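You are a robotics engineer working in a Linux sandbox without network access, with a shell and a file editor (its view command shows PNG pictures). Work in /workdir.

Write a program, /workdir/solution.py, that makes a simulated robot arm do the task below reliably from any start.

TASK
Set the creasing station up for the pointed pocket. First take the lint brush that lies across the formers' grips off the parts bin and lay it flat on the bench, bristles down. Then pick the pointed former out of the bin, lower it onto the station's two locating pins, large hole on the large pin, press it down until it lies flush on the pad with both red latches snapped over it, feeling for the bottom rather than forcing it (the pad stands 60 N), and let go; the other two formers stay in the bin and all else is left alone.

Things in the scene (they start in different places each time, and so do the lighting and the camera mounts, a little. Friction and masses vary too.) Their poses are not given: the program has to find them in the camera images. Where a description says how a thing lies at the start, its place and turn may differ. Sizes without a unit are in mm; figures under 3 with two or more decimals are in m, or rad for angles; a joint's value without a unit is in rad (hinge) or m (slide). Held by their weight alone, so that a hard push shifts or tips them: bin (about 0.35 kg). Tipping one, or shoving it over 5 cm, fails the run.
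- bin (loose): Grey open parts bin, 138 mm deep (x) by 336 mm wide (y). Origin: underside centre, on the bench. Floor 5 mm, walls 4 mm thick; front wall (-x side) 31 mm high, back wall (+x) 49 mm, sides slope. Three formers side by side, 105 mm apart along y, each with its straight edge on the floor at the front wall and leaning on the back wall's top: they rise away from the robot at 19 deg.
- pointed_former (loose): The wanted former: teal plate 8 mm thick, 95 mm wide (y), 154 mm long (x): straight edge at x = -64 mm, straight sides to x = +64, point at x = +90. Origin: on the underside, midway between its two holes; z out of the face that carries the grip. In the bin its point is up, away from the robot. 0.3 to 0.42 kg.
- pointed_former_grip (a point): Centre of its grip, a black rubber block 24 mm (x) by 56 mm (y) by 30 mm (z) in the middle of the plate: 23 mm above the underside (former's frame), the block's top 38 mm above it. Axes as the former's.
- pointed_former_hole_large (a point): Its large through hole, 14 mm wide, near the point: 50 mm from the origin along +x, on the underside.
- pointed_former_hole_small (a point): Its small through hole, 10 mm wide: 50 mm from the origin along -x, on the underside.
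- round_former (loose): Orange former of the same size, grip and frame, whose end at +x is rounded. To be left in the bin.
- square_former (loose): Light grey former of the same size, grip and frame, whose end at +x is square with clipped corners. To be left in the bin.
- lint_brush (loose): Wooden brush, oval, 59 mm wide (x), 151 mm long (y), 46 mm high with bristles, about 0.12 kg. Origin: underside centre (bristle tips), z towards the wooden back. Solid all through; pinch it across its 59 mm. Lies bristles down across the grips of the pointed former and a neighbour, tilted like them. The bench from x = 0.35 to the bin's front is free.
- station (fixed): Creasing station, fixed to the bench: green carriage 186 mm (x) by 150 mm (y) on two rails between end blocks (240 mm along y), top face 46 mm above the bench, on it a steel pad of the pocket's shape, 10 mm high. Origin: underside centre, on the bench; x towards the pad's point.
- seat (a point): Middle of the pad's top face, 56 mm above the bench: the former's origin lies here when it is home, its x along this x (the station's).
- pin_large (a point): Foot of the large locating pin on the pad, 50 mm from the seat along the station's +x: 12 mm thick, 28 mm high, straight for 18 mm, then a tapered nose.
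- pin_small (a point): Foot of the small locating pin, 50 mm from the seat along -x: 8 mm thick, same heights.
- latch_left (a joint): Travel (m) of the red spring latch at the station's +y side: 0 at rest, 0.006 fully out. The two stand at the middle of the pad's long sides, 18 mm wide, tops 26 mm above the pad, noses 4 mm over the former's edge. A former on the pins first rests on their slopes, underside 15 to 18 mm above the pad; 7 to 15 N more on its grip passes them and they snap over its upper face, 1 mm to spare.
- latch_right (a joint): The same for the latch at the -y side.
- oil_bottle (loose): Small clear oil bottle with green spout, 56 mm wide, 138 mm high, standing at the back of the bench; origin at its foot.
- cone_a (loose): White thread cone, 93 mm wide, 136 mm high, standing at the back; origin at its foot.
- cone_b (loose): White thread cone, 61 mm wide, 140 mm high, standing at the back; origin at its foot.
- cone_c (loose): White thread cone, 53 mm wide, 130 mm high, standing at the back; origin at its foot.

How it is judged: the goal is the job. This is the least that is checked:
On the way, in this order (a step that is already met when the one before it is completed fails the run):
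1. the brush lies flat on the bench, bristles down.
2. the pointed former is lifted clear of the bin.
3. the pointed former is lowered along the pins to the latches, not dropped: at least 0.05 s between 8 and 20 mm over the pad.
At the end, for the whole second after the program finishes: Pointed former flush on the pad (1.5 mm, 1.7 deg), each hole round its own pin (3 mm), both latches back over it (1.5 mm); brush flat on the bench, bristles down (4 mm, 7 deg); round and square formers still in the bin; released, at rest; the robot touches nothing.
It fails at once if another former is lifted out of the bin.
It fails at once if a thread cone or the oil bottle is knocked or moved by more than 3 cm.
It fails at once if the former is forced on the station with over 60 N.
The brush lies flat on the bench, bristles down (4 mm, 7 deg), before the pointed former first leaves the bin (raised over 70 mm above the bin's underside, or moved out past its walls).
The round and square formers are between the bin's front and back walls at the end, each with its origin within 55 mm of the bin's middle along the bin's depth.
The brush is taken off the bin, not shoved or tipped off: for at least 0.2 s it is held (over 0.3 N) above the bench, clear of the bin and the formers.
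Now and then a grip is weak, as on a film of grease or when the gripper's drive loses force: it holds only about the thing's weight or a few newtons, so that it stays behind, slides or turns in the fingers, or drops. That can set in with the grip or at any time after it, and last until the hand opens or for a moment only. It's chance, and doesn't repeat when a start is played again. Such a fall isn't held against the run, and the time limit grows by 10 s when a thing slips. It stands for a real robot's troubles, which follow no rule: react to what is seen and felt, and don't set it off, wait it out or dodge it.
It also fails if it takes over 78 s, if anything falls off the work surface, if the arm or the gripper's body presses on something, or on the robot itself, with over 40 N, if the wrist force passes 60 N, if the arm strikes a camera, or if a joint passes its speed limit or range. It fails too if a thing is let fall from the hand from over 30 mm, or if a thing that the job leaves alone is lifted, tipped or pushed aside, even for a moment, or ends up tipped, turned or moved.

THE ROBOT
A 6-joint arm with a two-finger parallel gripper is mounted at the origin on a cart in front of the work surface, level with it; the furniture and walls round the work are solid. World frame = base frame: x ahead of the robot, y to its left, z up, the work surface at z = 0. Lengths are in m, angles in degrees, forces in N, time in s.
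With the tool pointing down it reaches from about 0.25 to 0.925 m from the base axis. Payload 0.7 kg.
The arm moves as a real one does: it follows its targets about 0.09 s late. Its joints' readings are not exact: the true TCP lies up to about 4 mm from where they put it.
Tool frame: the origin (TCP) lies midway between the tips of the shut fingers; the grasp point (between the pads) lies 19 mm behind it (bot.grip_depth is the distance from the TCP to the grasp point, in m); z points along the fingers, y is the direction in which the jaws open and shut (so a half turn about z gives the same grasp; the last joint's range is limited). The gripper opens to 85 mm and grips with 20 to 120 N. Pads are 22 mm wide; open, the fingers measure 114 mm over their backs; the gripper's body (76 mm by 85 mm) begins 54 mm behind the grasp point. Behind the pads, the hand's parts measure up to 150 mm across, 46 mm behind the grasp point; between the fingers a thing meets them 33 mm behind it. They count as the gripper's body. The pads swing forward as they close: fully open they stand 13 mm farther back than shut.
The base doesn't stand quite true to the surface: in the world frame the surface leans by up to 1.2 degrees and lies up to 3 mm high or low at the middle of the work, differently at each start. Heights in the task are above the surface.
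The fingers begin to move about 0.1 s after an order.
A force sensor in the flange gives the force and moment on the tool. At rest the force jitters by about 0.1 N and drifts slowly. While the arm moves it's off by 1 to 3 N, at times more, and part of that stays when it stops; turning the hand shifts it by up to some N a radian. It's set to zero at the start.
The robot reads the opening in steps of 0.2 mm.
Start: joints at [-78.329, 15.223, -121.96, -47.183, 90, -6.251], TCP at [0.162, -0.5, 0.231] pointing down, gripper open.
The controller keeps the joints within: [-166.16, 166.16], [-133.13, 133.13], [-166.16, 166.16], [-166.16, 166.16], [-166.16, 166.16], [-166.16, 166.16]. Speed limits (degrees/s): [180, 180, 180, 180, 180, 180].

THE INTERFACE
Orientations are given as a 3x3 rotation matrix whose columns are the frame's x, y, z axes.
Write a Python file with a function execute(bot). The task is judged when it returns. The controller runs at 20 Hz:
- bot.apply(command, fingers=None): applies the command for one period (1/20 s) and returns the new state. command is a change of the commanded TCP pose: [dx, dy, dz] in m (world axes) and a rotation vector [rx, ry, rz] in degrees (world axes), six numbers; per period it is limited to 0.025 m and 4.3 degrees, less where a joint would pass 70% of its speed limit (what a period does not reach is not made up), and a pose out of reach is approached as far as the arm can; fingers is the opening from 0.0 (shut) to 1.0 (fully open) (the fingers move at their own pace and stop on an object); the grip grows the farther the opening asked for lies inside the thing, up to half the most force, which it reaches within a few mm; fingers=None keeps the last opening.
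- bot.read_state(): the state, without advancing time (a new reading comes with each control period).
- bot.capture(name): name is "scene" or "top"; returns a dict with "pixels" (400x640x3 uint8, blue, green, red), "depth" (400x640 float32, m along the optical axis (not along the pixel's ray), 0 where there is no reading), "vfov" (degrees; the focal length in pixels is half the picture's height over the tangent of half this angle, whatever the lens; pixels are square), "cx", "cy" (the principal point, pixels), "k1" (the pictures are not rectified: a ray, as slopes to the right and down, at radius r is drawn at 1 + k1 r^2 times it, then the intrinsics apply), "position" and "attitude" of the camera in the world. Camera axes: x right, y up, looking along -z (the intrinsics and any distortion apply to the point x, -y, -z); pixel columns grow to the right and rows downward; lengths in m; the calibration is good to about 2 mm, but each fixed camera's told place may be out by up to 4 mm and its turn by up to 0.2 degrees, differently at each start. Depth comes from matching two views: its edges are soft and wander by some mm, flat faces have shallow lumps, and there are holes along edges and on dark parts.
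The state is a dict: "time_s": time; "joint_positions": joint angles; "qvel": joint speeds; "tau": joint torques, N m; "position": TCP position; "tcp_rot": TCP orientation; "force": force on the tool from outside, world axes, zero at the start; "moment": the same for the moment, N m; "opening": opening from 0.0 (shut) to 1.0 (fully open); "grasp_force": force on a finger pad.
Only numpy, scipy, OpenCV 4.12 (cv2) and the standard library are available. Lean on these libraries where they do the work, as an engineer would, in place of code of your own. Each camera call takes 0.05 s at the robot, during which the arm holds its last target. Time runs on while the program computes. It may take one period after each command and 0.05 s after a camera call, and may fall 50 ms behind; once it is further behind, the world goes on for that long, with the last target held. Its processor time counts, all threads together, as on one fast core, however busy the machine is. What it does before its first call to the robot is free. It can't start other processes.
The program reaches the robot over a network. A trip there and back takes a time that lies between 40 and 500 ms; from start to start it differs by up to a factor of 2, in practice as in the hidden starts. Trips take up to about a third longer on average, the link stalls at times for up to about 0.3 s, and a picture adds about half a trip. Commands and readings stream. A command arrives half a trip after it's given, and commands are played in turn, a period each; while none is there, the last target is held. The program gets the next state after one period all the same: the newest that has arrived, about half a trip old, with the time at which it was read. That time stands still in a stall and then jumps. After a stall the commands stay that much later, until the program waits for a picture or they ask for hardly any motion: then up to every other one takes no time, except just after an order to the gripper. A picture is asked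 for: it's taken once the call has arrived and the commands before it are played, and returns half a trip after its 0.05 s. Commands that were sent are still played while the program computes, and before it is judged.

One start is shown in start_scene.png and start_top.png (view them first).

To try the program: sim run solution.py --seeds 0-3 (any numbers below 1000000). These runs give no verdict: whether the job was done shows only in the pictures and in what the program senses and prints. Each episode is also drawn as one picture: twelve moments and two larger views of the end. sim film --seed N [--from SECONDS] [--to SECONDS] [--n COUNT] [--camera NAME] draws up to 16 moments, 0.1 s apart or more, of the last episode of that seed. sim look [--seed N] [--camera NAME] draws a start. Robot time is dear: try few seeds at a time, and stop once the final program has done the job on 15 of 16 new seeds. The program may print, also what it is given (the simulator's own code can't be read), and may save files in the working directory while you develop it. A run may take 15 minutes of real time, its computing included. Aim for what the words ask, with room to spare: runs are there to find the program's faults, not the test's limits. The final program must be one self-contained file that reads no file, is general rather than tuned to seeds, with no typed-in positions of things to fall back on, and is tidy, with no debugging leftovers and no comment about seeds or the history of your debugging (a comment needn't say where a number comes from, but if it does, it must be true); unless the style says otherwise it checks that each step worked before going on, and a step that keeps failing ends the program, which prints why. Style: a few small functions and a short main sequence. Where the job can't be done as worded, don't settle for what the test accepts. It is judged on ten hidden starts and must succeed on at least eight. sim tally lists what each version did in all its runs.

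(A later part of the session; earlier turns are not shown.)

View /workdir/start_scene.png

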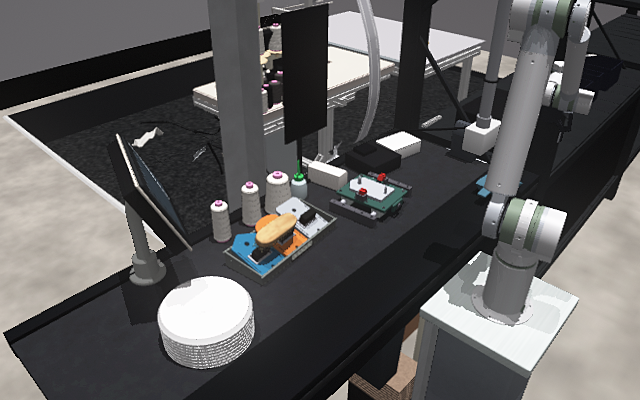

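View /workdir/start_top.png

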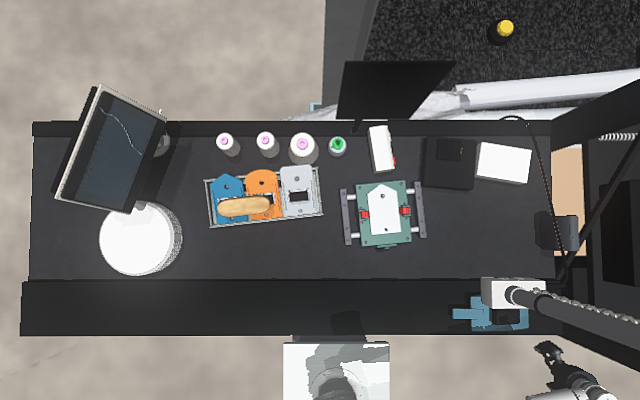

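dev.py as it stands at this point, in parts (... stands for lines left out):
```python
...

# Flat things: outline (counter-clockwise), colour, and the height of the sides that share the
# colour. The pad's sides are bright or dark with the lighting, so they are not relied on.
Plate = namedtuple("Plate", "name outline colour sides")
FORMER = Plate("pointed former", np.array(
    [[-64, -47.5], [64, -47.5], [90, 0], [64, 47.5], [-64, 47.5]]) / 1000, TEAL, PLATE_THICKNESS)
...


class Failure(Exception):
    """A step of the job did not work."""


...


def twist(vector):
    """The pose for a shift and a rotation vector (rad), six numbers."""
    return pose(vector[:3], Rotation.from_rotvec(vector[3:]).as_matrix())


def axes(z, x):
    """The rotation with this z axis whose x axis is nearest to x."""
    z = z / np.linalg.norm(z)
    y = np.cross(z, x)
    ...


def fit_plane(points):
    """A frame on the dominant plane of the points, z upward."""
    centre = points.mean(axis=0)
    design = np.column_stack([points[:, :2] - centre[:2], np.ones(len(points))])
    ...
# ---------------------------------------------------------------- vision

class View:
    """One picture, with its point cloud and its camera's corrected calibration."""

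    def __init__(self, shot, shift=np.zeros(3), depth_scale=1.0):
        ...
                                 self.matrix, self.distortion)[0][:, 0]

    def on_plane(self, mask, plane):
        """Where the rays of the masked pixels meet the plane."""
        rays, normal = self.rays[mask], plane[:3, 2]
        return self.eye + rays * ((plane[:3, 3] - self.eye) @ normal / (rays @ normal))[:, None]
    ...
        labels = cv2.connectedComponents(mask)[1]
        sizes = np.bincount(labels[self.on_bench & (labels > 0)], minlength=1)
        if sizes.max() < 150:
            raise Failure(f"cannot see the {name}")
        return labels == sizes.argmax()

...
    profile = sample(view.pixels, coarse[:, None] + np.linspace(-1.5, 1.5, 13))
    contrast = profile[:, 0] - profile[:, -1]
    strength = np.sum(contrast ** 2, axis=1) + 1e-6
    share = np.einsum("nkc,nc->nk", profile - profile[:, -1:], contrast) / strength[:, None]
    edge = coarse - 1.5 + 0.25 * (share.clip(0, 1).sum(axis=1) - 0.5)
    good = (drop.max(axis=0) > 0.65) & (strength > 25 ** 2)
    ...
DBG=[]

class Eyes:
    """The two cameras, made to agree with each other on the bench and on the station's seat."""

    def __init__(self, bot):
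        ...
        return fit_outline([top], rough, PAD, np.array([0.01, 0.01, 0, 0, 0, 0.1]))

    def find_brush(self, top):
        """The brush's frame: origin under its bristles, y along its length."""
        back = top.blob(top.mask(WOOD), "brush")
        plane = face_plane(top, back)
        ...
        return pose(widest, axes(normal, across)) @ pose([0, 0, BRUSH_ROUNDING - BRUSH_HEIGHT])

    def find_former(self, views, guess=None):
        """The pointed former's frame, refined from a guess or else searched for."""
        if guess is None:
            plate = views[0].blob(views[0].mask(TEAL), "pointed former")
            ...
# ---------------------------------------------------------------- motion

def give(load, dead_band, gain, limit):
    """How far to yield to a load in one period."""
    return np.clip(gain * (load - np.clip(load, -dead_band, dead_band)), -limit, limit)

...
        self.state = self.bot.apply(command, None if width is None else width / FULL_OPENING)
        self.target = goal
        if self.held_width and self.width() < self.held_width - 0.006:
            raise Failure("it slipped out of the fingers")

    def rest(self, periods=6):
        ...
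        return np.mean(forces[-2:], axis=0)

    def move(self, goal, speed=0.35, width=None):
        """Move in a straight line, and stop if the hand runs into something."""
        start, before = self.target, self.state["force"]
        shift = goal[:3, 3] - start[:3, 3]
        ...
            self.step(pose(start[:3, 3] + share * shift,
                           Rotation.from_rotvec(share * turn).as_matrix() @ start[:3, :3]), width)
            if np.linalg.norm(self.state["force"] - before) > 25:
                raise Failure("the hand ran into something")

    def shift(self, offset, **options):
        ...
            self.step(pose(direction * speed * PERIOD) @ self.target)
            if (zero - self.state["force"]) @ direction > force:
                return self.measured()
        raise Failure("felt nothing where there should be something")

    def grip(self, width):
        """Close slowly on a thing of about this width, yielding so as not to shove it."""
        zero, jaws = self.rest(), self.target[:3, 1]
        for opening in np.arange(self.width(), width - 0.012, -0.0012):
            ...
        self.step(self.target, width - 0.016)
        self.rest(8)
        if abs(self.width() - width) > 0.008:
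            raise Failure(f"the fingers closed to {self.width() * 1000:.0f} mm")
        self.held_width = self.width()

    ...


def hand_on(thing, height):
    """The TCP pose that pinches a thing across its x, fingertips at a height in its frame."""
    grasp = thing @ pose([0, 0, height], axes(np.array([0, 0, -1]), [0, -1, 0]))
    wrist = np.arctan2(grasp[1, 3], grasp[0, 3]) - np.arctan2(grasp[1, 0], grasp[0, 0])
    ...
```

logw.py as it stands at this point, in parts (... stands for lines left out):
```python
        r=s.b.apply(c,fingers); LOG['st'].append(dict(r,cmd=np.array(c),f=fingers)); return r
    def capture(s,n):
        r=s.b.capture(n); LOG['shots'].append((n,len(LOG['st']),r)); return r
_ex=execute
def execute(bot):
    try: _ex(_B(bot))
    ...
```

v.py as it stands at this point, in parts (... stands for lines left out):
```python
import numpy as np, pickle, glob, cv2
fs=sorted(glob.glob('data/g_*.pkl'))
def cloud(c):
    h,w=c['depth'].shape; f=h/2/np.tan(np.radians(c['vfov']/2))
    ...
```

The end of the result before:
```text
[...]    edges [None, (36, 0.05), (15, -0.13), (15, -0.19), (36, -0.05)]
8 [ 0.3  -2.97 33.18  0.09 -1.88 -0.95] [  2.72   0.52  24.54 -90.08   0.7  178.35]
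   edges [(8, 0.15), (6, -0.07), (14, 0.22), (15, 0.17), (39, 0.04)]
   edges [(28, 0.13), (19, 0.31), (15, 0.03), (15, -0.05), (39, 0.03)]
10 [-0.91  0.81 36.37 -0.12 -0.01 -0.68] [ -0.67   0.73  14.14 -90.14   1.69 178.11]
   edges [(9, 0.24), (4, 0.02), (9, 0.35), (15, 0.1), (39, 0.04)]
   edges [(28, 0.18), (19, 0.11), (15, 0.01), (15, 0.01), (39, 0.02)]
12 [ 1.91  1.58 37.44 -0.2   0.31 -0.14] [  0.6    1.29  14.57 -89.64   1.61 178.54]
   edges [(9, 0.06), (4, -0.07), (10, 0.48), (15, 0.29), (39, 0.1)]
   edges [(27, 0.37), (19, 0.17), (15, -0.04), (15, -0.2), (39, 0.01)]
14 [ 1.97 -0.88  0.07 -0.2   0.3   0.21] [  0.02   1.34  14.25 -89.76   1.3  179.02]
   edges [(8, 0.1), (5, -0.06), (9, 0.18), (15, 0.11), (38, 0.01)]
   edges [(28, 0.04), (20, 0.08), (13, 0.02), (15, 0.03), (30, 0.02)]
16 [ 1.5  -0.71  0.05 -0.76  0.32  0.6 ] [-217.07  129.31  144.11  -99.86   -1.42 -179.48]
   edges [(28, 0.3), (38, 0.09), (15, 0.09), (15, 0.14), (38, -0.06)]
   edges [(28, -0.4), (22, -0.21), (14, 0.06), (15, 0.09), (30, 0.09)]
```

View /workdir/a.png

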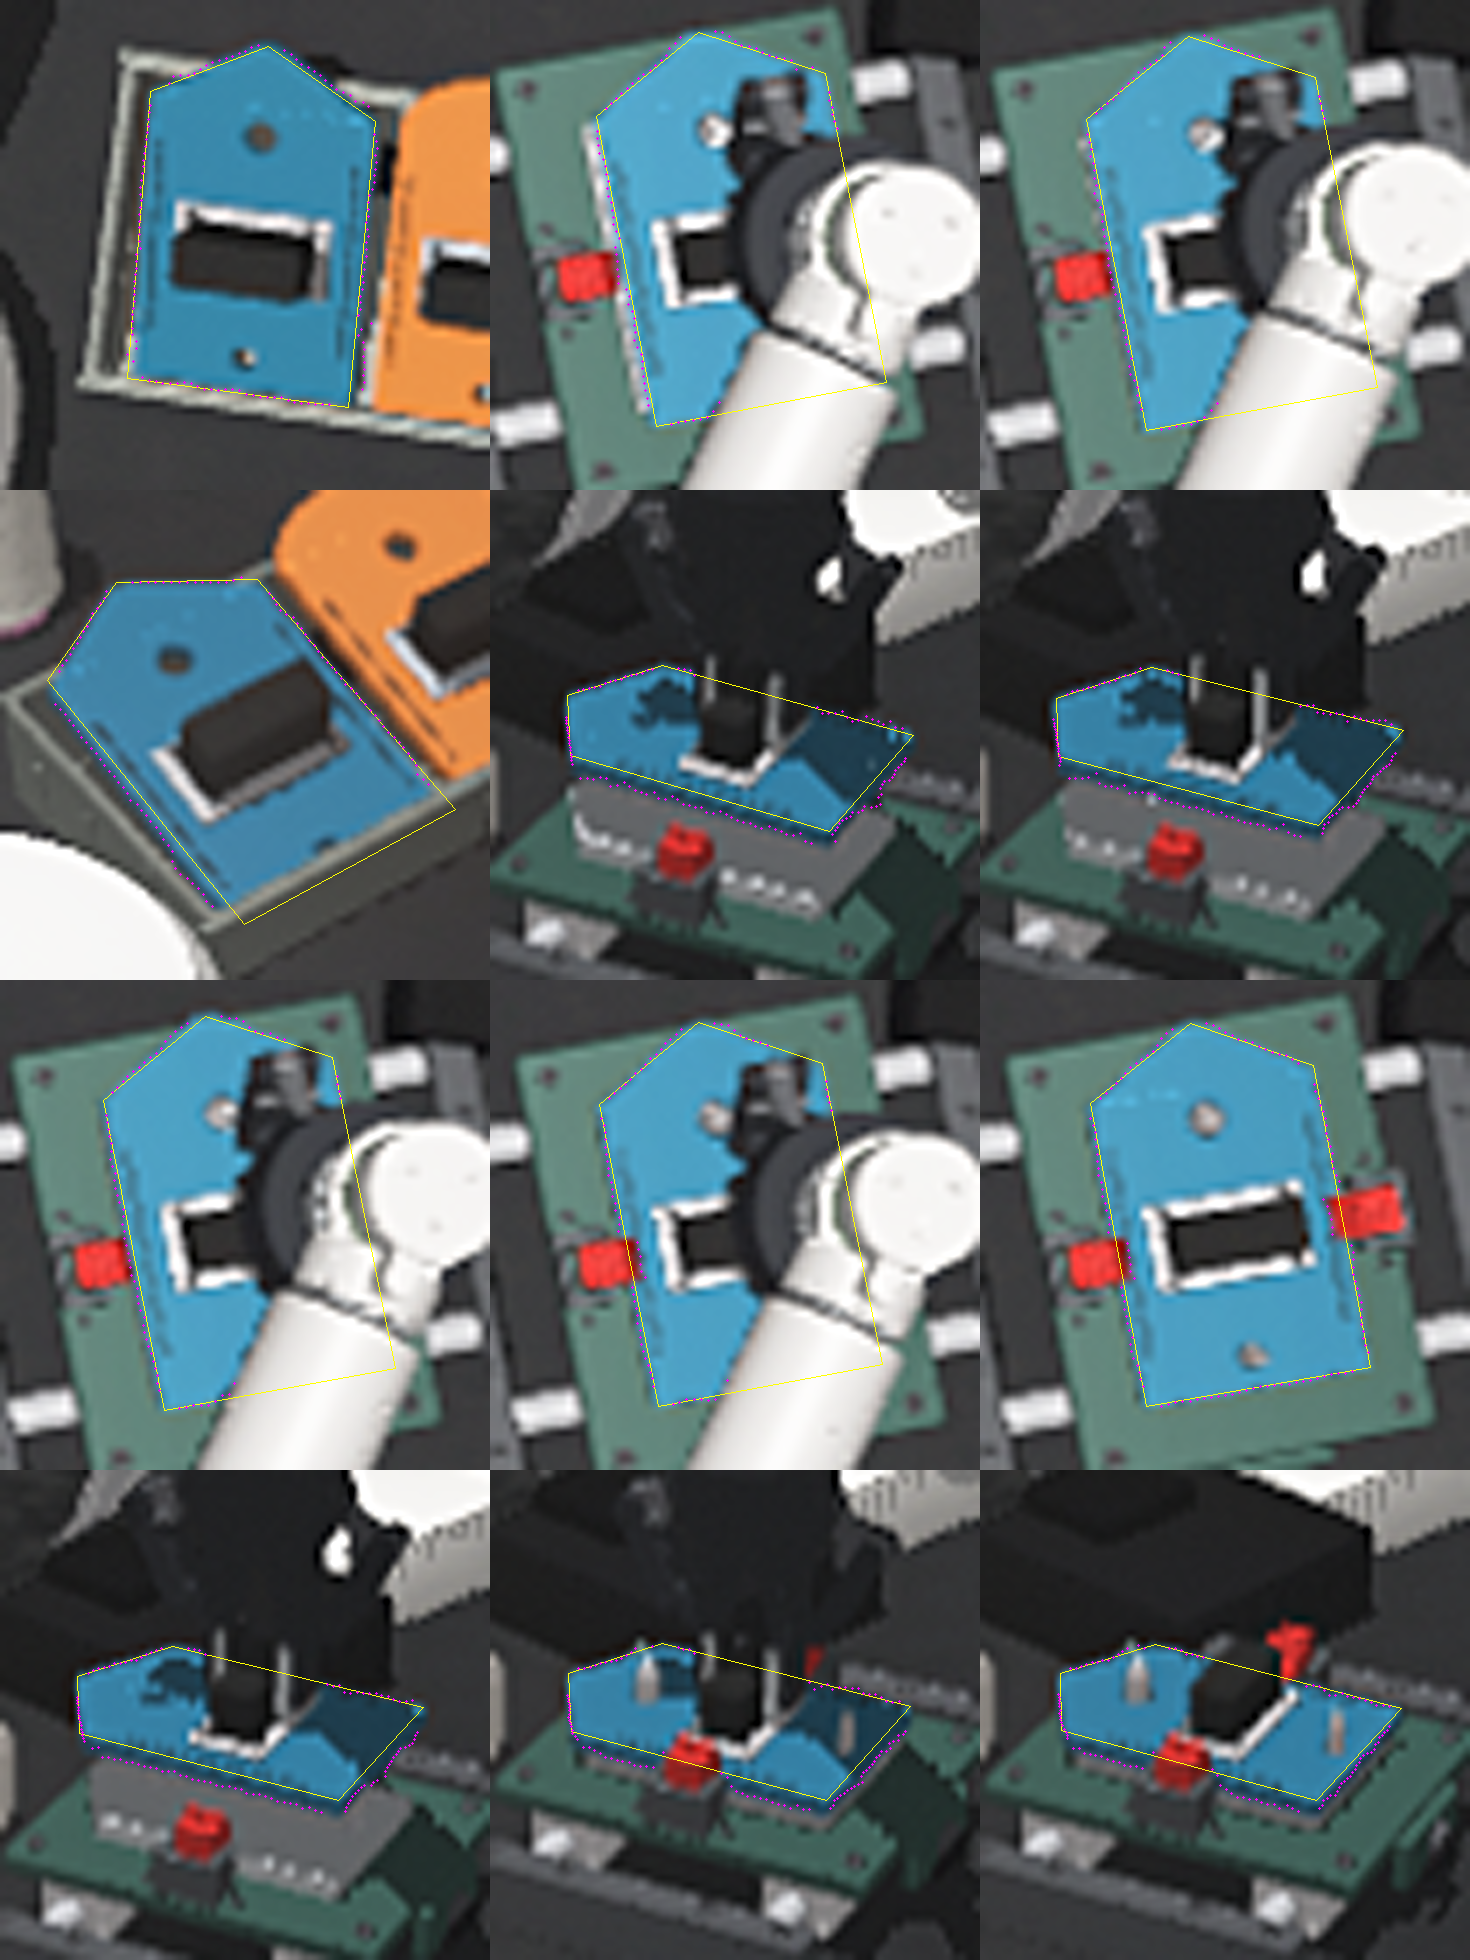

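```bash
cd /workdir; cat > solution.py <<'E'
"""Set the creasing station up for the pointed pocket.

Lay the lint brush on the bench, then carry the pointed former from the bin onto the
station's pins and press it home. Poses are 4x4 matrices in the world frame; lengths are in m.
"""
from collections import namedtuple

import cv2
import numpy as np
from scipy.optimize import least_squares
from scipy.spatial import cKDTree
from scipy.spatial.transform import Rotation

PERIOD = 0.05
FULL_OPENING = 0.085
ATTEMPTS = 4

BENCH_FRONT = 0.35
BRUSH_HEIGHT = 0.046
BRUSH_WAIST = 0.052
BRUSH_ROUNDING = 0.007  # its silhouette lies about this far below the top of its back
BRUSH_ON_GRIPS = 0.098  # its back is higher than this while it lies on the grips
BRUSH_PINCH = 0.018  # fingertips above the bristle tips
FORMER_SLOPE = np.radians(19)
FORMER_PINCH = 0.014  # fingertips above the former's underside
PLATE_THICKNESS = 0.008
GRIP_WIDTH = 0.024
SEAT_HEIGHT = 0.056

# Heights over the pad.
CARRY_HEIGHT = 0.060
HOVER_HEIGHT = 0.035
LATCH_TOP = 0.026
ON_PINS = 0.021  # a former lower than this has both pins in its holes

# The hand's way round the hanging control box, and where it waits out of the cameras' sight.
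DETOUR = (0.13, -0.30, 0.23)
PARK = (0.30, -0.10, 0.21)

# Colour ranges (OpenCV HSV).
TEAL = (93, 110, 45), (106, 255, 255)
GREEN = (68, 35, 45), (90, 130, 230)
WOOD = (13, 60, 90), (28, 145, 255)
STEEL = (0, 0, 130), (180, 30, 255)

# Flat things: outline (counter-clockwise), colour, and the height of the sides that share the
# colour. The pad's sides are bright or dark with the lighting, so they are not relied on.
Plate = namedtuple("Plate", "name outline colour sides")
FORMER = Plate("pointed former", np.array(
    [[-64, -47.5], [64, -47.5], [90, 0], [64, 47.5], [-64, 47.5]]) / 1000, TEAL, PLATE_THICKNESS)
PAD = Plate("pad", np.array(
    [[-60, -43.5], [61.6, -43.5], [85.4, 0], [61.6, 43.5], [-60, 43.5]]) / 1000, STEEL, 0)


class Failure(Exception):
    """A step of the job did not work."""


# ---------------------------------------------------------------- geometry

def pose(position=(0, 0, 0), rotation=np.eye(3)):
    result = np.eye(4)
    result[:3, :3], result[:3, 3] = rotation, position
    return result


def twist(vector):
    """The pose for a shift and a rotation vector (rad), six numbers."""
    return pose(vector[:3], Rotation.from_rotvec(vector[3:]).as_matrix())


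def turn_between(start, goal):
    """The rotation vector (world axes) that takes one pose's attitude to the other's."""
    return Rotation.from_matrix(goal[:3, :3] @ start[:3, :3].T).as_rotvec()


def axes(z, x):
    """The rotation with this z axis whose x axis is nearest to x."""
    z = np.divide(z, np.linalg.norm(z))
    y = np.cross(z, x)
    y /= np.linalg.norm(y)
    return np.column_stack([np.cross(y, z), y, z])


def degrees_between(a, b):
    return np.degrees(np.arccos(np.clip(a @ b, -1, 1)))


def transform(frame, points):
    return points @ frame[:3, :3].T + frame[:3, 3]


def local(frame, points):
    return (points - frame[:3, 3]) @ frame[:3, :3]


def fit_plane(points):
    """A frame on the dominant plane of the points, z upward."""
    centre = points.mean(axis=0)
    design = np.column_stack([points[:, :2] - centre[:2], np.ones(len(points))])
    a, b, z = least_squares(lambda p: design @ p - points[:, 2], [0, 0, np.median(points[:, 2])],
                            loss="cauchy", f_scale=0.003).x
    return pose([*centre[:2], z], axes([-a, -b, 1], [1, 0, 0]))


# ---------------------------------------------------------------- vision

class View:
    """One picture, with its point cloud and its camera's corrected calibration."""

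    def __init__(self, shot, shift=0, depth_scale=1):
        height, width = shot["depth"].shape
        focal = height / 2 / np.tan(np.radians(shot["vfov"] / 2))
        self.matrix = np.array([[focal, 0, shot["cx"]], [0, focal, shot["cy"]], [0, 0, 1]])
        self.distortion = np.array([shot["k1"], 0, 0, 0])
        self.eye = shot["position"] + shift
        self.frame = pose(self.eye, shot["attitude"] * [1, -1, -1])
        self.pixels = shot["pixels"].astype(np.float32)
        self.hsv = cv2.cvtColor(shot["pixels"], cv2.COLOR_BGR2HSV)
        slopes = cv2.initInverseRectificationMap(
            self.matrix, self.distortion, np.eye(3), np.eye(3), (width, height), cv2.CV_32FC1)
        self.rays = np.dstack([*slopes, np.ones((height, width))]) @ self.frame[:3, :3].T
        self.cloud = self.eye + self.rays * (shot["depth"] * depth_scale)[..., None]
        x, y, z = np.moveaxis(self.cloud, 2, 0)
        self.on_bench = (x > 0.25) & (x < 0.76) & (np.abs(y) < 0.5) & (z > -0.03) & (z < 0.16)

    def project(self, points):
        return cv2.projectPoints(local(self.frame, points), np.zeros(3), np.zeros(3),
                                 self.matrix, self.distortion)[0][:, 0]

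    def on_plane(self, mask, plane):
        """Where the rays of the masked pixels meet the plane."""
        rays, normal = self.rays[mask], plane[:3, 2]
        return self.eye + rays * ((plane[:3, 3] - self.eye) @ normal / (rays @ normal))[:, None]

    def mask(self, colour):
        return cv2.inRange(self.hsv, *colour) // 255

    def patch(self, mask, name):
        """The convex hull of the mask's largest patch over the bench."""
        labels = cv2.connectedComponents(cv2.morphologyEx(mask, cv2.MORPH_OPEN, np.ones((3, 3))))[1]
        sizes = np.bincount(labels[self.on_bench & (labels > 0)], minlength=1)
        if sizes.max() < 150:
            raise Failure(f"cannot see the {name}")
        hull = cv2.convexHull(cv2.findNonZero(np.uint8(labels == sizes.argmax())))
        return cv2.fillConvexPoly(np.zeros_like(mask), hull, 1) > 0

    def face(self, colour, name):
        """The patch of a coloured face, and its plane from the depth well inside it."""
        mask = self.mask(colour)
        patch = self.patch(mask, name)
        core = (cv2.erode(mask, np.ones((5, 5))) > 0) & patch & self.on_bench
        if core.sum() < 30:
            raise Failure(f"too little depth on the {name}")
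        return patch, fit_plane(self.cloud[core])


def rough_outline(view, patch, plane, plate):
    """The frame on the plane in which the plate's outline covers the patch, within a few mm."""
    points = local(plane, view.on_plane(patch, plane))[:, :2]
    centre, size, angle = cv2.minAreaRect(points.astype(np.float32))
    angle = np.radians(angle + 90 * (size[1] > size[0]))
    heading = np.array([np.cos(angle), np.sin(angle)])
    if (points.mean(axis=0) - centre) @ heading > 0:  # the pointed end has less area
        heading, angle = -heading, angle + np.pi
    origin = centre - heading * (plate.outline[:, 0].max() + plate.outline[:, 0].min()) / 2
    return plane @ twist([*origin, 0, 0, 0, angle])


def silhouette(view, frame, plate):
    """Points on the silhouette of a plate whose top face is at frame.

    Returns them in that frame, their pixels, and the outward normals in the picture.
    """
    samples = []
    for start, end in zip(plate.outline, np.roll(plate.outline, -1, axis=0)):
        length = np.linalg.norm(end - start)
        tangent = np.append(end - start, 0) / length
        outward = np.cross(tangent, [0, 0, 1])
        sight = local(frame, view.eye) - [*start, 0]
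        facing = sight @ outward / np.linalg.norm(sight)
        if plate.sides or facing < 0.3:
            samples += [([*start, -plate.sides * (facing > 0)] + distance * tangent, tangent)
                        for distance in np.arange(0.006, length - 0.005, 0.003)]
    points, tangents = np.swapaxes(samples, 0, 1)
    pixels = view.project(transform(frame, points))
    along = view.project(transform(frame, points + 0.001 * tangents)) - pixels
    return points, pixels, along[:, ::-1] * [-1, 1] / np.linalg.norm(along, axis=1)[:, None]


def find_edges(view, frame, plate, reach):
    """Move the silhouette's pixels along their normals onto the rim of the plate's colour."""
    def sample(image, offsets):
        at = (pixels[:, None] + offsets[..., None] * normals[:, None]).astype(np.float32)
        return cv2.remap(image, at[..., 0], at[..., 1], cv2.INTER_LINEAR)

    points, pixels, normals = silhouette(view, frame, plate)
    offsets = np.arange(-reach - 2, reach + 2.1, 0.25)
    inside = sample(np.float32(view.mask(plate.colour)), offsets[None])
    drop = cv2.filter2D(inside, -1, np.array([[1] * 8 + [0] + [-1] * 8]) / 8)[:, 8:-8]
    coarse = offsets[8:-8][drop.argmax(axis=1)]

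    # The blend of the colours on either side places the edge to a fraction of a pixel.
    profile = sample(view.pixels, coarse[:, None] + np.linspace(-1.5, 1.5, 13))
    contrast = profile[:, 0] - profile[:, -1]
    strength = np.sum(contrast ** 2, axis=1) + 1e-6
    share = np.einsum("nkc,nc->nk", profile - profile[:, -1:], contrast) / strength[:, None]
    edge = coarse - 1.5 + 0.25 * (share.clip(0, 1).sum(axis=1) - 0.5)
    good = (drop.max(axis=1) > 0.65) & (strength > 25 ** 2)
    return points[good], (pixels + edge[:, None] * normals)[good], normals[good]


def fit_outline(views, frame, plate, slack):
    """Refine a plate's top-face frame on its edges; slack is the likely error of each freedom."""
    def misses(step):
        moved = frame @ twist(step * slack)
        return np.concatenate([
            np.sum((view.project(transform(moved, points)) - pixels) * normals, axis=1)
            for view, (points, pixels, normals) in zip(views, edges) if len(points)])

    def residuals(step):
        miss = misses(step) / (reach / 8)
        return np.append(np.sign(miss) * np.sqrt(np.log1p(miss ** 2)), step)

    step = np.zeros(6)
    for reach in (7, 4, 2):
        edges = [find_edges(view, frame @ twist(step * slack), plate, reach) for view in views]
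        if not any(len(points) for points, _, _ in edges):
            raise Failure(f"cannot see the edges of the {plate.name}")
        step = least_squares(residuals, step, method="lm", max_nfev=120).x
    if np.sum(np.abs(misses(step)) < 0.7) < 35 * len(views):
        raise Failure(f"the outline of the {plate.name} does not fit")
    return frame @ twist(step * slack)


class Eyes:
    """The two cameras, made to agree with each other on the bench and on the station's seat."""

    def __init__(self, bot):
        self.bot = bot
        shots = [bot.capture("top"), bot.capture("scene")]
        planes = []
        for view in map(View, shots):
            points = view.cloud[view.on_bench][::5]
            planes.append(fit_plane(points[(points[:, 0] > BENCH_FRONT) & (points[:, 2] < 0.025)]))
        middle = np.array([0.55, 0, 0])
        heights = [-local(plane, middle)[2] for plane in planes]
        level = np.clip(heights[1] / 2, -0.003, 0.003)
        self.bench = pose(middle + [0, 0, level], axes(planes[0][:3, 2] + planes[1][:3, 2], [1, 0, 0]))
        self.up = self.bench[:3, 2]
        self.scales = [(shot["position"][2] - level) / (shot["position"][2] - height)
                       for shot, height in zip(shots, heights)]

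        top, scene = (View(shot, 0, scale) for shot, scale in zip(shots, self.scales))
        self.seat = self.find_seat(top)
        self.open_latches = self.latches(top)
        seen = fit_outline([scene], self.seat, PAD, [0.005, 0.005, 0.005, 0, 0, 0])
        disagreement = seen[:3, 3] - self.seat[:3, 3]
        halfway = disagreement * [0.5, 0.5, 0]
        self.shifts = [halfway, halfway - disagreement]
        self.seat[:3, 3] += halfway

    def look(self):
        """The top view and the scene view."""
        shots = [self.bot.capture("top"), self.bot.capture("scene")]
        return [View(*parts) for parts in zip(shots, self.shifts, self.scales)]

    def leaning(self, heading):
        """The attitude of a thing that leans in the bin, rising towards the heading."""
        return axes(self.up, heading) @ Rotation.from_euler("y", -FORMER_SLOPE).as_matrix()

    def find_seat(self, top):
        green = cv2.morphologyEx(top.mask(GREEN), cv2.MORPH_CLOSE, np.ones((11, 11)))
        pad = top.patch(top.mask(STEEL) * top.patch(green, "station"), "pad")
        rough = rough_outline(top, pad, self.bench @ pose([0, 0, SEAT_HEIGHT]), PAD)
        return fit_outline([top], rough, PAD, [0.01, 0.01, 0, 0, 0, 0.1])

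    def latches(self, top):
        """How far the middle of each red latch is from the station's centre line."""
        redness = (top.pixels[..., 2] - top.pixels[..., 1] - 40).clip(0, 60)
        x, y, _ = local(self.seat, top.on_plane(redness > 0, self.seat @ pose([0, 0, LATCH_TOP]))).T
        sides = [(np.abs(x) < 0.015) & (np.abs(y - middle) < 0.025) for middle in (0.057, -0.057)]
        if not all(side.any() for side in sides):
            raise Failure("cannot see both latches")
        return np.abs([np.average(y[side], weights=redness[redness > 0][side]) for side in sides])

    def find_brush(self, top):
        """The brush's frame: origin under its bristles, y along its length."""
        back, plane = top.face(WOOD, "brush's back")
        (centre,), (along, _, _) = cv2.PCACompute(top.on_plane(back, plane), None)
        across = np.cross(along, self.up)
        across *= np.sign(across[0])
        attitude = axes(plane[:3, 2], np.cross(along, plane[:3, 2]))
        if local(self.bench, centre)[2] > BRUSH_ON_GRIPS:  # the known slope beats the lumpy depth
            attitude = self.leaning(across)
        widest = pose(centre - BRUSH_ROUNDING * self.up, attitude)
        return widest @ pose([0, 0, BRUSH_ROUNDING - BRUSH_HEIGHT])

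    def find_former(self, views, guess=None):
        """The pointed former's frame, refined from a guess or else searched for."""
        if guess is None:
            face = rough_outline(views[0], *views[0].face(TEAL, FORMER.name), FORMER)
        else:
            face = guess @ pose([0, 0, PLATE_THICKNESS])
        face = fit_outline(views, face, FORMER, [0.005, 0.005, 0.005, 0.02, 0.02, 0.05])
        leaning = self.leaning(face[:3, 0])
        if degrees_between(face[:3, 2], leaning[:, 2]) < 4:
            face[:3, :3] = leaning
        return face @ pose([0, 0, -PLATE_THICKNESS])

    def free_spot(self, top, near):
        """A frame on the bench's front strip with room for the brush and the fingers."""
        points = local(self.bench, top.cloud)
        raised = cv2.medianBlur(np.uint8(top.on_bench & (points[..., 2] > 0.012)), 3) > 0
        obstacles = cKDTree(points[raised][:, :2])
        grid = np.mgrid[BENCH_FRONT + 0.04:BENCH_FRONT + 0.07:0.003, -0.05:0.33:0.01]
        spots = grid.reshape(2, -1).T - self.bench[:2, 3]
        room = np.min([obstacles.query(spots + [0, y])[0] for y in (-0.05, 0, 0.05)], axis=0)
        way = np.linalg.norm(spots - local(self.bench, near)[:2], axis=1)
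        best = np.argmax(np.minimum(room, 0.055) - 0.05 * way)
        if room[best] < 0.04:
            raise Failure("no room for the brush on the bench")
        return self.bench @ pose([*spots[best], 0])


# ---------------------------------------------------------------- motion

def give(load, dead_band, gain, limit):
    """How far to yield to a load in one period."""
    return np.clip(gain * (load - np.clip(load, -dead_band, dead_band)), -limit, limit)


class Arm:
    """Streams smooth moves, and keeps track of the commanded pose and of the grip."""

    def __init__(self, bot):
        self.bot = bot
        self.state = bot.read_state()
        self.target = self.measured()
        self.fresh = True
        self.held_width = None

    def measured(self):
        return pose(self.state["position"], self.state["tcp_rot"])

    def width(self):
        return self.state["opening"] * FULL_OPENING

    def step(self, goal, width=None):
        command = [*goal[:3, 3] - self.target[:3, 3], *np.degrees(turn_between(self.target, goal))]
        before = self.state["time_s"]
        self.state = self.bot.apply(command, None if width is None else width / FULL_OPENING)
        self.target, self.fresh = goal, self.state["time_s"] > before
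        if self.held_width and self.width() < self.held_width - 0.008:
            self.held_width = None
            raise Failure("it slipped out of the fingers")

    def creep(self, offset, width=None):
        """A small step by feel, left out while the link stalls and nothing can be felt."""
        self.step(pose(offset * self.fresh) @ self.target, width)

    def rest(self, readings=6):
        """Hold still for some new readings; returns the force felt at the end."""
        forces = []
        while len(forces) < readings:
            self.step(self.target)
            if self.fresh:
                forces.append(self.state["force"])
        return np.mean(forces[-2:], axis=0)

    def move(self, goal, speed=0.42, width=None):
        """Move in a straight line, and stop if the hand runs into something."""
        start, before = self.target, self.state["force"]
        shift, turn = goal[:3, 3] - start[:3, 3], turn_between(start, goal)
        length = np.linalg.norm(shift)
        duration = max(np.pi / 2 * length / speed, np.pi / 2 * np.linalg.norm(turn),
                       2 * np.sqrt(length), 0.2)
        for phase in np.linspace(0, np.pi, int(duration / PERIOD) + 2)[1:]:
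            share = (1 - np.cos(phase)) / 2
            attitude = Rotation.from_rotvec(share * turn).as_matrix() @ start[:3, :3]
            self.step(pose(start[:3, 3] + share * shift, attitude), width)
            if np.linalg.norm(self.state["force"]) > np.linalg.norm(before) + 18:
                raise Failure("the hand ran into something")

    def shift(self, offset, speed):
        self.move(pose(offset) @ self.target, speed)

    def touch(self, direction, reach, speed):
        """Creep along the direction until something resists, and stay there."""
        zero, start = self.rest(), self.target[:3, 3]
        while (zero - self.state["force"]) @ direction < 4:
            if (self.target[:3, 3] - start) @ direction > reach:
                raise Failure("felt nothing where there should be something")
            self.creep(direction * speed * PERIOD)
        self.relax()

    def relax(self):
        """Take back the part of the command that the arm could not follow."""
        self.step(pose(self.state["position"], self.target[:3, :3]))

    def grip(self, width):
        """Close slowly on a thing of about this width, yielding so as not to shove it."""
        zero, jaws = self.rest(), self.target[:3, 1]
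        for opening in np.arange(self.width(), width - 0.012, -0.0013):
            if self.state["grasp_force"] > 10:
                break
            self.creep(jaws * give((self.state["force"] - zero) @ jaws, 1, 3e-4, 6e-4), opening)
        self.step(self.target, width - 0.016)
        self.rest(7)
        if abs(self.width() - width) > 0.009:
            raise Failure(f"the fingers closed to {self.width() * 1000:.0f} mm")
        self.held_width = self.width()

    def release(self):
        self.held_width = None
        self.step(self.target, min(self.width() + 0.018, FULL_OPENING))
        self.rest(8)


def pointing_down(position):
    return pose(position, axes([0, 0, -1], [0, -1, 0]))


def hand_on(thing, height):
    """The TCP pose that pinches a thing across its x, fingertips at a height in its frame."""
    hand = thing @ pointing_down([0, 0, height])
    last_joint = np.arctan2(hand[1, 3], hand[0, 3]) - np.arctan2(hand[1, 0], hand[0, 0])
    if np.cos(last_joint - np.radians(60)) < 0:
        hand = hand @ twist([0, 0, 0, 0, 0, np.pi])
    return hand


def withdraw(arm, up):
    """Let go, first setting down whatever is still held, and leave the cameras' sight."""
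    try:
        if arm.held_width:
            arm.touch(-up, reach=0.13, speed=0.015)
    except Failure as failure:
        print(f"While setting down: {failure}")
    arm.release()
    arm.shift(-arm.target[:3, 2] * 0.04, speed=0.1)
    arm.shift(up * max(0.15 - arm.target[2, 3], 0), speed=0.42)
    arm.move(pointing_down(PARK))


# ---------------------------------------------------------------- the job

def brush_is_down(eyes, views):
    brush = eyes.find_brush(views[0])
    return (abs(local(eyes.bench, brush[:3, 3])[2]) < 0.007
            and degrees_between(brush[:3, 2], eyes.up) < 12)


def lay_brush(arm, eyes, views):
    brush = eyes.find_brush(views[0])
    spot = hand_on(eyes.free_spot(views[0], brush[:3, 3]), BRUSH_PINCH)
    arm.move(hand_on(brush, BRUSH_PINCH + 0.07), width=0.08)
    arm.move(hand_on(brush, BRUSH_PINCH), speed=0.12)
    arm.grip(BRUSH_WAIST)
    arm.move(pose(eyes.up * max(0.11 - arm.target[2, 3], 0.025)) @ arm.target, speed=0.08)
    arm.move(pose(eyes.up * (arm.target[2, 3] - spot[2, 3])) @ spot, speed=0.25)
    arm.move(pose(eyes.up * 0.02) @ spot, speed=0.12)
    arm.touch(-eyes.up, reach=0.04, speed=0.012)
    arm.release()


def is_on_pins(eyes, former):
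    offset = local(eyes.seat, former[:3, 3])
    return (np.hypot(*offset[:2]) < 0.004 and offset[2] < ON_PINS
            and degrees_between(former[:3, 0], eyes.seat[:3, 0]) < 8)


def is_flush(eyes, former):
    return is_on_pins(eyes, former) and local(eyes.seat, former[:3, 3])[2] < 0.003


def former_is_home(eyes, views):
    return (is_flush(eyes, eyes.find_former(views))
            and np.all(eyes.latches(views[0]) - eyes.open_latches < 0.002))


def grip_former(arm, former):
    """Feel for the plate with the fingertips and pinch the grip; returns its pose in the hand."""
    normal = former[:3, 2]
    arm.move(hand_on(former, 0.075), width=0.048)
    arm.move(hand_on(former, 0.016), speed=0.1)
    arm.touch(-normal, reach=0.025, speed=0.01)
    arm.shift(normal * (FORMER_PINCH - PLATE_THICKNESS), speed=0.05)
    arm.grip(GRIP_WIDTH)
    return np.linalg.inv(hand_on(former, FORMER_PINCH)) @ former


def carry_former(arm, eyes, held):
    """Lift it out, draw it away from the cones and bring it over the station."""
    former = arm.target @ held
    arm.shift(eyes.up * 0.055 + former[:3, 0] * 0.004, speed=0.1)
    over_seat = eyes.seat @ pose([0, 0, CARRY_HEIGHT])
    drawn_back = pose([min(former[0, 3], over_seat[0, 3]) - 0.03, former[1, 3],
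                       max(over_seat[2, 3], former[2, 3] + 0.055)], over_seat[:3, :3])
    for waypoint in (drawn_back, over_seat):
        arm.move(waypoint @ np.linalg.inv(held))


def press(arm, eyes, held):
    """Lower the former, yielding sideways to the pins, until the pad or something else stops it."""
    zero, frame = arm.rest(), eyes.seat[:3, :3]
    while True:
        load = (arm.state["force"] - zero) @ frame
        height = local(eyes.seat, (arm.measured() @ held)[:3, 3])[2]
        limit = 10 if height > ON_PINS else 26 if height > 0.003 else 16
        if load[2] > limit or np.linalg.norm(load) > 35 or height < -0.025:
            return arm.relax()
        speed = 0.003 if height < 0.002 or load[2] > 14 else 0.007
        arm.creep(frame @ [*give(load[:2], 1.5, 2e-5, 2e-4), -speed * PERIOD])


def seat_former(arm, eyes, held):
    """Line the held former up with the pins by sight and press it home by feel."""
    aims = iter([(0, 0), (0, 0), (-0.002, 0), (0.002, 0), (0, 0.002), (0, -0.002)])
    aim, pressed = next(aims), False
    for _ in range(12):
        arm.rest()
        former = eyes.find_former(eyes.look(), arm.measured() @ held)
        arm.rest(1)
        held = np.linalg.inv(arm.measured()) @ former
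        if pressed and is_flush(eyes, former):
            return
        if not is_on_pins(eyes, former):
            if pressed:
                aim, pressed = next(aims, (0, 0)), False
                arm.shift(eyes.up * 0.01, speed=0.03)
            hover = eyes.seat @ pose([*aim, HOVER_HEIGHT])
            arm.move(hover @ np.linalg.inv(held), speed=0.06)
            if np.linalg.norm(hover[:3, 3] - former[:3, 3]) > 0.005:
                continue
        press(arm, eyes, held)
        pressed = True
    raise Failure("the former will not go home")


def install_former(arm, eyes, views):
    former = eyes.find_former(views)
    if degrees_between(former[:3, 2], eyes.up) > 45:
        raise Failure("the former lies too steeply to be gripped")
    held = grip_former(arm, former)
    if not is_on_pins(eyes, former):
        carry_former(arm, eyes, held)
    seat_former(arm, eyes, held)
    arm.release()


def accomplish(name, act, is_done, arm, eyes):
    """Look, act and withdraw until the step is seen to be done."""
    for attempt in range(ATTEMPTS + 1):
        try:
            arm.rest(3)
            views = eyes.look()
            if is_done(eyes, views):
                print(f"{name}: done")
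                return
            if attempt < ATTEMPTS:
                act(arm, eyes, views)
        except Failure as failure:
            print(f"{name}: {failure}")
        if not np.allclose(arm.target[:3, 3], PARK):
            withdraw(arm, eyes.up)
    raise Failure(f"{name} failed {ATTEMPTS} times")


def execute(bot):
    try:
        eyes, arm = Eyes(bot), Arm(bot)
        arm.move(pointing_down(DETOUR))
        arm.move(pointing_down(PARK))
        accomplish("Laying the brush down", lay_brush, brush_is_down, arm, eyes)
        accomplish("Installing the former", install_former, former_is_home, arm, eyes)
    except Failure as failure:
        print(f"Stopped: {failure}")
E
python3 - <<'E'
s=open('/workdir/logw.py').read()
s=s.replace("_ex=execute",'''def _now(): return LOG['st'][-1]['time_s'] if LOG['st'] else 0
def _wrap(cls,name,fmt):
    f=getattr(cls,name)
    def g(self,*a,**k):
        r=f(self,*a,**k); mark(name); print('  %.1f'%_now(),name,fmt(self,r,a)); return r
    setattr(cls,name,g)
_inv=np.linalg.inv
_wrap(Eyes,'find_former',lambda s,r,a: sh(_inv(s.seat if r[1,3]<-.05 else s.bench)@r))
_wrap(Eyes,'find_brush',lambda s,r,a: sh(_inv(s.bench)@r))
_wrap(Eyes,'latches',lambda s,r,a: r*1e3)
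_wrap(Eyes,'free_spot',lambda s,r,a: r[:3,3]*1e3)
_wrap(Arm,'grip',lambda s,r,a: '%.1f mm %.0f N'%(s.width()*1e3,s.state['grasp_force']))
_wrap(Arm,'relax',lambda s,r,a: (s.state['position']*1e3,s.state['force']))
_ex=execute''')
open('/workdir/logw.py','w').write(s)
E
cat > t4.py <<'E'
from solution import *
import pickle,glob
np.set_printoptions(linewidth=200,suppress=True,precision=2)
def sh(T): return np.r_[T[:3,3]*1e3,Rotation.from_matrix(T[:3,:3]).as_euler('ZYX',degrees=True)]
class B:
    def __init__(s,o,i): s.o=o;s.i=i
    def capture(s,n): return s.o[n][s.i]
for f in sorted(glob.glob('data/g_*.pkl')):
    e=Eyes(B(pickle.load(open(f,'rb')),0)); v=e.look(); b=e.find_brush(v[0])
    print(sh(e.seat),e.shifts[1]*1e3,e.open_latches*1e3,sh(b),e.free_spot(v[0],b[:3,3])[:3,3]*1e3)
E
python3 t4.py && cat solution.py logw.py > dev.py && sim run dev.py --seeds 1-4
```

```text
[ 554.59 -171.46   55.46    6.35   -1.17    0.1 ] [-2.33 -1.32  0.69] [58.59 54.26] [509.01 287.42  62.1   -0.31 -20.15   0.25] [396.03 300.01  -1.79]
[ 541.86 -148.15   53.77    8.95   -0.13    1.04] [-2.59 -1.26 -1.03] [58.1 54.3] [542.27 288.13  66.99  -3.04 -18.91   1.1 ] [420.   289.95   5.87]
[ 509.98 -180.23   51.77    4.36   -0.24    1.  ] [ 0.66 -1.03  6.86] [59.18 54.67] [510.11 293.59  66.55  -7.53 -19.03   1.09] [393.   319.96   4.31]
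[ 535.62 -185.55   53.97   10.88   -0.18    0.7 ] [3.31 1.74 3.22] [58.48 54.55] [525.63 303.16  66.85  -9.16 -18.93   0.76] [396.   309.98   4.04]
[ 528.01 -173.36   59.5    10.32    0.69   -0.04] [-2.68 -0.37 -3.41] [58.52 53.94] [570.74 257.14  63.96  -5.14 -18.34  -0.23] [420.01 260.     3.52]
[ 557.6  -153.79   55.98   -5.16    0.92   -0.02] [-1.42 -0.69  0.31] [58.7  54.47] [505.03 268.89  65.52   8.48 -18.1    0.21] [399.02 100.     2.78]
seed 1: ran (39.92 s, 0.99 s of it while the program computed)
  peaks (forces smoothed over 0.04 s; joint_speed as a share of its limit): {'wrist_N': 23.74, 'joint_speed': 0.53}
  printed:
      0.0 latches [58.7  54.47]
      2.6 find_brush [-45.99 268.89  64.66   8.49 -19.    -0.  ]
      2.6 find_brush [-45.99 268.89  64.66   8.49 -19.    -0.  ]
      2.6 free_spot [396.02 140.     2.88]
      7.5 grip 49.3 mm 61 N
      11.9 relax (array([396.83, 139.54,  24.5 ]), array([-2.94, -1.42, 10.86]))
      15.3 find_brush [-154.27  140.89   -0.49   -1.51    4.82   -0.62]
    Laying the brush down: done
      15.7 find_former [-31.65 223.12  27.63   6.85 -19.     0.  ]
      15.7 find_former [-31.65 223.12  27.63   6.85 -19.     0.  ]
      20.4 relax (array([518.17, 222.79,  32.48]), array([-6.4 , -1.42,  8.98]))
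      22.5 grip 22.8 mm 59 N
      25.8 find_former [ 0.09 -1.65 62.29  0.31 -0.24  0.03]
      27.3 find_former [-0.06  0.05 35.5  -0.36 -0.14  0.13]
      34.3 relax (array([ 558.95, -153.61,   68.26]), array([-6.09,  1.41, 13.57]))
      34.6 find_former [ 1.2  -0.57  0.7  -0.51 -0.04  0.32]
      38.2 find_former [ 1.44 -0.78  0.33 -0.49  0.17  0.3 ]
      38.2 latches [58.21 54.64]
    Installing the former: done
    log 540312
seed 2: ran (54.05 s, 1.11 s of it while the program computed)
  peaks (forces smoothed over 0.04 s; joint_speed as a share of its limit): {'wrist_N': 21.73, 'joint_speed': 0.42}
  printed:
      0.0 latches [59.18 54.67]
      2.7 find_brush [-39.42 295.22  61.43  -7.52 -19.     0.  ]
      2.7 find_brush [-39.42 295.22  61.43  -7.52 -19.     0.  ]
      2.7 free_spot [393.   319.96   4.31]
      7.7 grip 49.8 mm 62 N
      12.1 relax (array([392.47, 319.23,  21.86]), array([-1.89, -2.3 ,  8.3 ]))
      16.1 find_brush [-151.93  321.21   -2.16   -0.93    4.03    0.69]
    Laying the brush down: done
      16.6 find_former [-19.11 349.31  28.02  -8.13 -19.     0.  ]
      16.6 find_former [-19.11 349.31  28.02  -8.13 -19.     0.  ]
      21.9 relax (array([530.52, 348.69,  35.72]), array([-4.78, -2.97,  6.89]))
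      24.1 grip 23.5 mm 24 N
    Installing the former: it slipped out of the fingers
      28.3 find_former [ -8.77 349.57  29.06  -7.65 -19.    -0.  ]
      28.3 find_former [ -8.77 349.57  29.06  -7.65 -19.    -0.  ]
      33.6 relax (array([540.51, 349.03,  38.27]), array([-5.91, -3.03,  8.04]))
      35.8 grip 22.8 mm 58 N
      39.6 find_former [ 5.6  -3.12 60.68 -0.53 -1.61 -0.22]
      41.1 find_former [-0.75 -0.16 35.33  0.75 -0.57  0.1 ]
      48.4 relax (array([ 506.83, -179.08,   65.18]), array([-4.4 ,  1.52, 14.56]))
      48.7 find_former [ 2.37 -0.98 -0.5  -0.7   0.16 -0.39]
      52.3 find_former [ 0.87 -0.49 -0.03 -0.41 -0.38  0.18]
      52.3 latches [59.11 54.73]
    Installing the former: done
    log 497089
seed 3: ran (50.78 s, 1.19 s of it while the program computed)
  peaks (forces smoothed over 0.04 s; joint_speed as a share of its limit): {'wrist_N': 25.3, 'joint_speed': 0.53}
  printed:
      0.0 latches [58.59 54.26]
      2.6 find_brush [-39.75 287.62  61.98  -0.2  -19.     0.  ]
      2.6 find_brush [-39.75 287.62  61.98  -0.2  -19.     0.  ]
      2.6 free_spot [393.03 250.01  -2.06]
      7.6 grip 48.9 mm 62 N
      12.2 relax (array([393.42, 250.07,  17.09]), array([-3.72, -3.19, 15.27]))
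      15.9 find_brush [-147.47  249.88    1.25   -0.5    -2.91   -1.94]
    Laying the brush down: done
      16.5 find_former [-26.86 339.    26.52   1.37 -19.     0.  ]
      16.5 find_former [-26.86 339.    26.52   1.37 -19.     0.  ]
      21.6 relax (array([522.12, 338.76,  30.44]), array([-4.74, -2.4 ,  8.2 ]))
      23.7 grip 22.8 mm 59 N
      27.4 find_former [ 3.52  0.43 65.93  0.16 -1.33 -0.91]
      28.9 find_former [ 0.14 -0.99 35.19 -0.12  0.04  0.25]
      36.1 relax (array([ 552.32, -173.02,   63.63]), array([-5.76,  2.08, 14.88]))
      36.4 find_former [ 1.72 -0.65 -0.13 -0.2  -0.46  0.44]
      40.1 find_former [ 20.08  29.47  -2.12 -60.5   -1.27   0.6 ]
      40.1 find_former [ 20.08  29.47  -2.12 -60.5   -1.27   0.6 ]
      43.6 relax (array([ 571.83, -140.69,   69.64]), array([-3.4 , -2.81, 12.11]))
    Installing the former: the fingers closed to 8 mm
      49.1 find_former [-0.29  0.1   0.89  0.01  0.26  1.06]
      49.1 latches [58.36 54.13]
    Installing the former: done
    log 489781
seed 4: ran (41.11 s, 1.03 s of it while the program computed)
  peaks (forces smoothed over 0.04 s; joint_speed as a share of its limit): {'wrist_N': 23.6, 'joint_speed': 0.42}
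  printed:
      0.0 latches [58.52 53.94]
      2.5 find_brush [ 19.87 257.38  61.47  -5.47 -19.    -0.  ]
      2.5 find_brush [ 19.87 257.38  61.47  -5.47 -19.    -0.  ]
      2.5 free_spot [420.01 260.     3.52]
      7.5 grip 50.3 mm 62 N
      12.2 relax (array([420.37, 259.93,  20.89]), array([-1.99,  0.68, 11.04]))
      16.0 find_brush [-130.46  261.71   -0.69   -0.74    6.39    0.35]
    Laying the brush down: done
      16.4 find_former [ 23.51 207.74  26.39  -7.23 -19.     0.  ]
      16.4 find_former [ 23.51 207.74  26.39  -7.23 -19.     0.  ]
      21.0 relax (array([572.81, 207.9 ,  33.72]), array([-4.5 ,  1.31,  6.96]))
      23.1 grip 22.8 mm 59 N
      26.5 find_former [-0.97  2.13 61.01 -0.29 -0.58 -1.03]
      27.9 find_former [ 0.08 -1.14 35.35  0.53  0.15  0.71]
      35.4 relax (array([ 530.9 , -175.49,   71.99]), array([-5.09,  3.11, 15.02]))
      35.7 find_former [ 1.38 -0.78  0.54 -0.63  0.15  0.04]
      39.3 find_former [ 1.1  -0.42  2.12 -0.59  1.29  1.84]
      39.3 latches [58.49 53.93]
    Installing the former: done
    log 535448
seed 1 drawn, picture: /workdir/pics/film_12_1.png
seed 2 drawn, picture: /workdir/pics/film_12_2.png
seed 3 drawn, picture: /workdir/pics/film_12_3.png
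seed 4 drawn, picture: /workdir/pics/film_12_4.png
4 run
```

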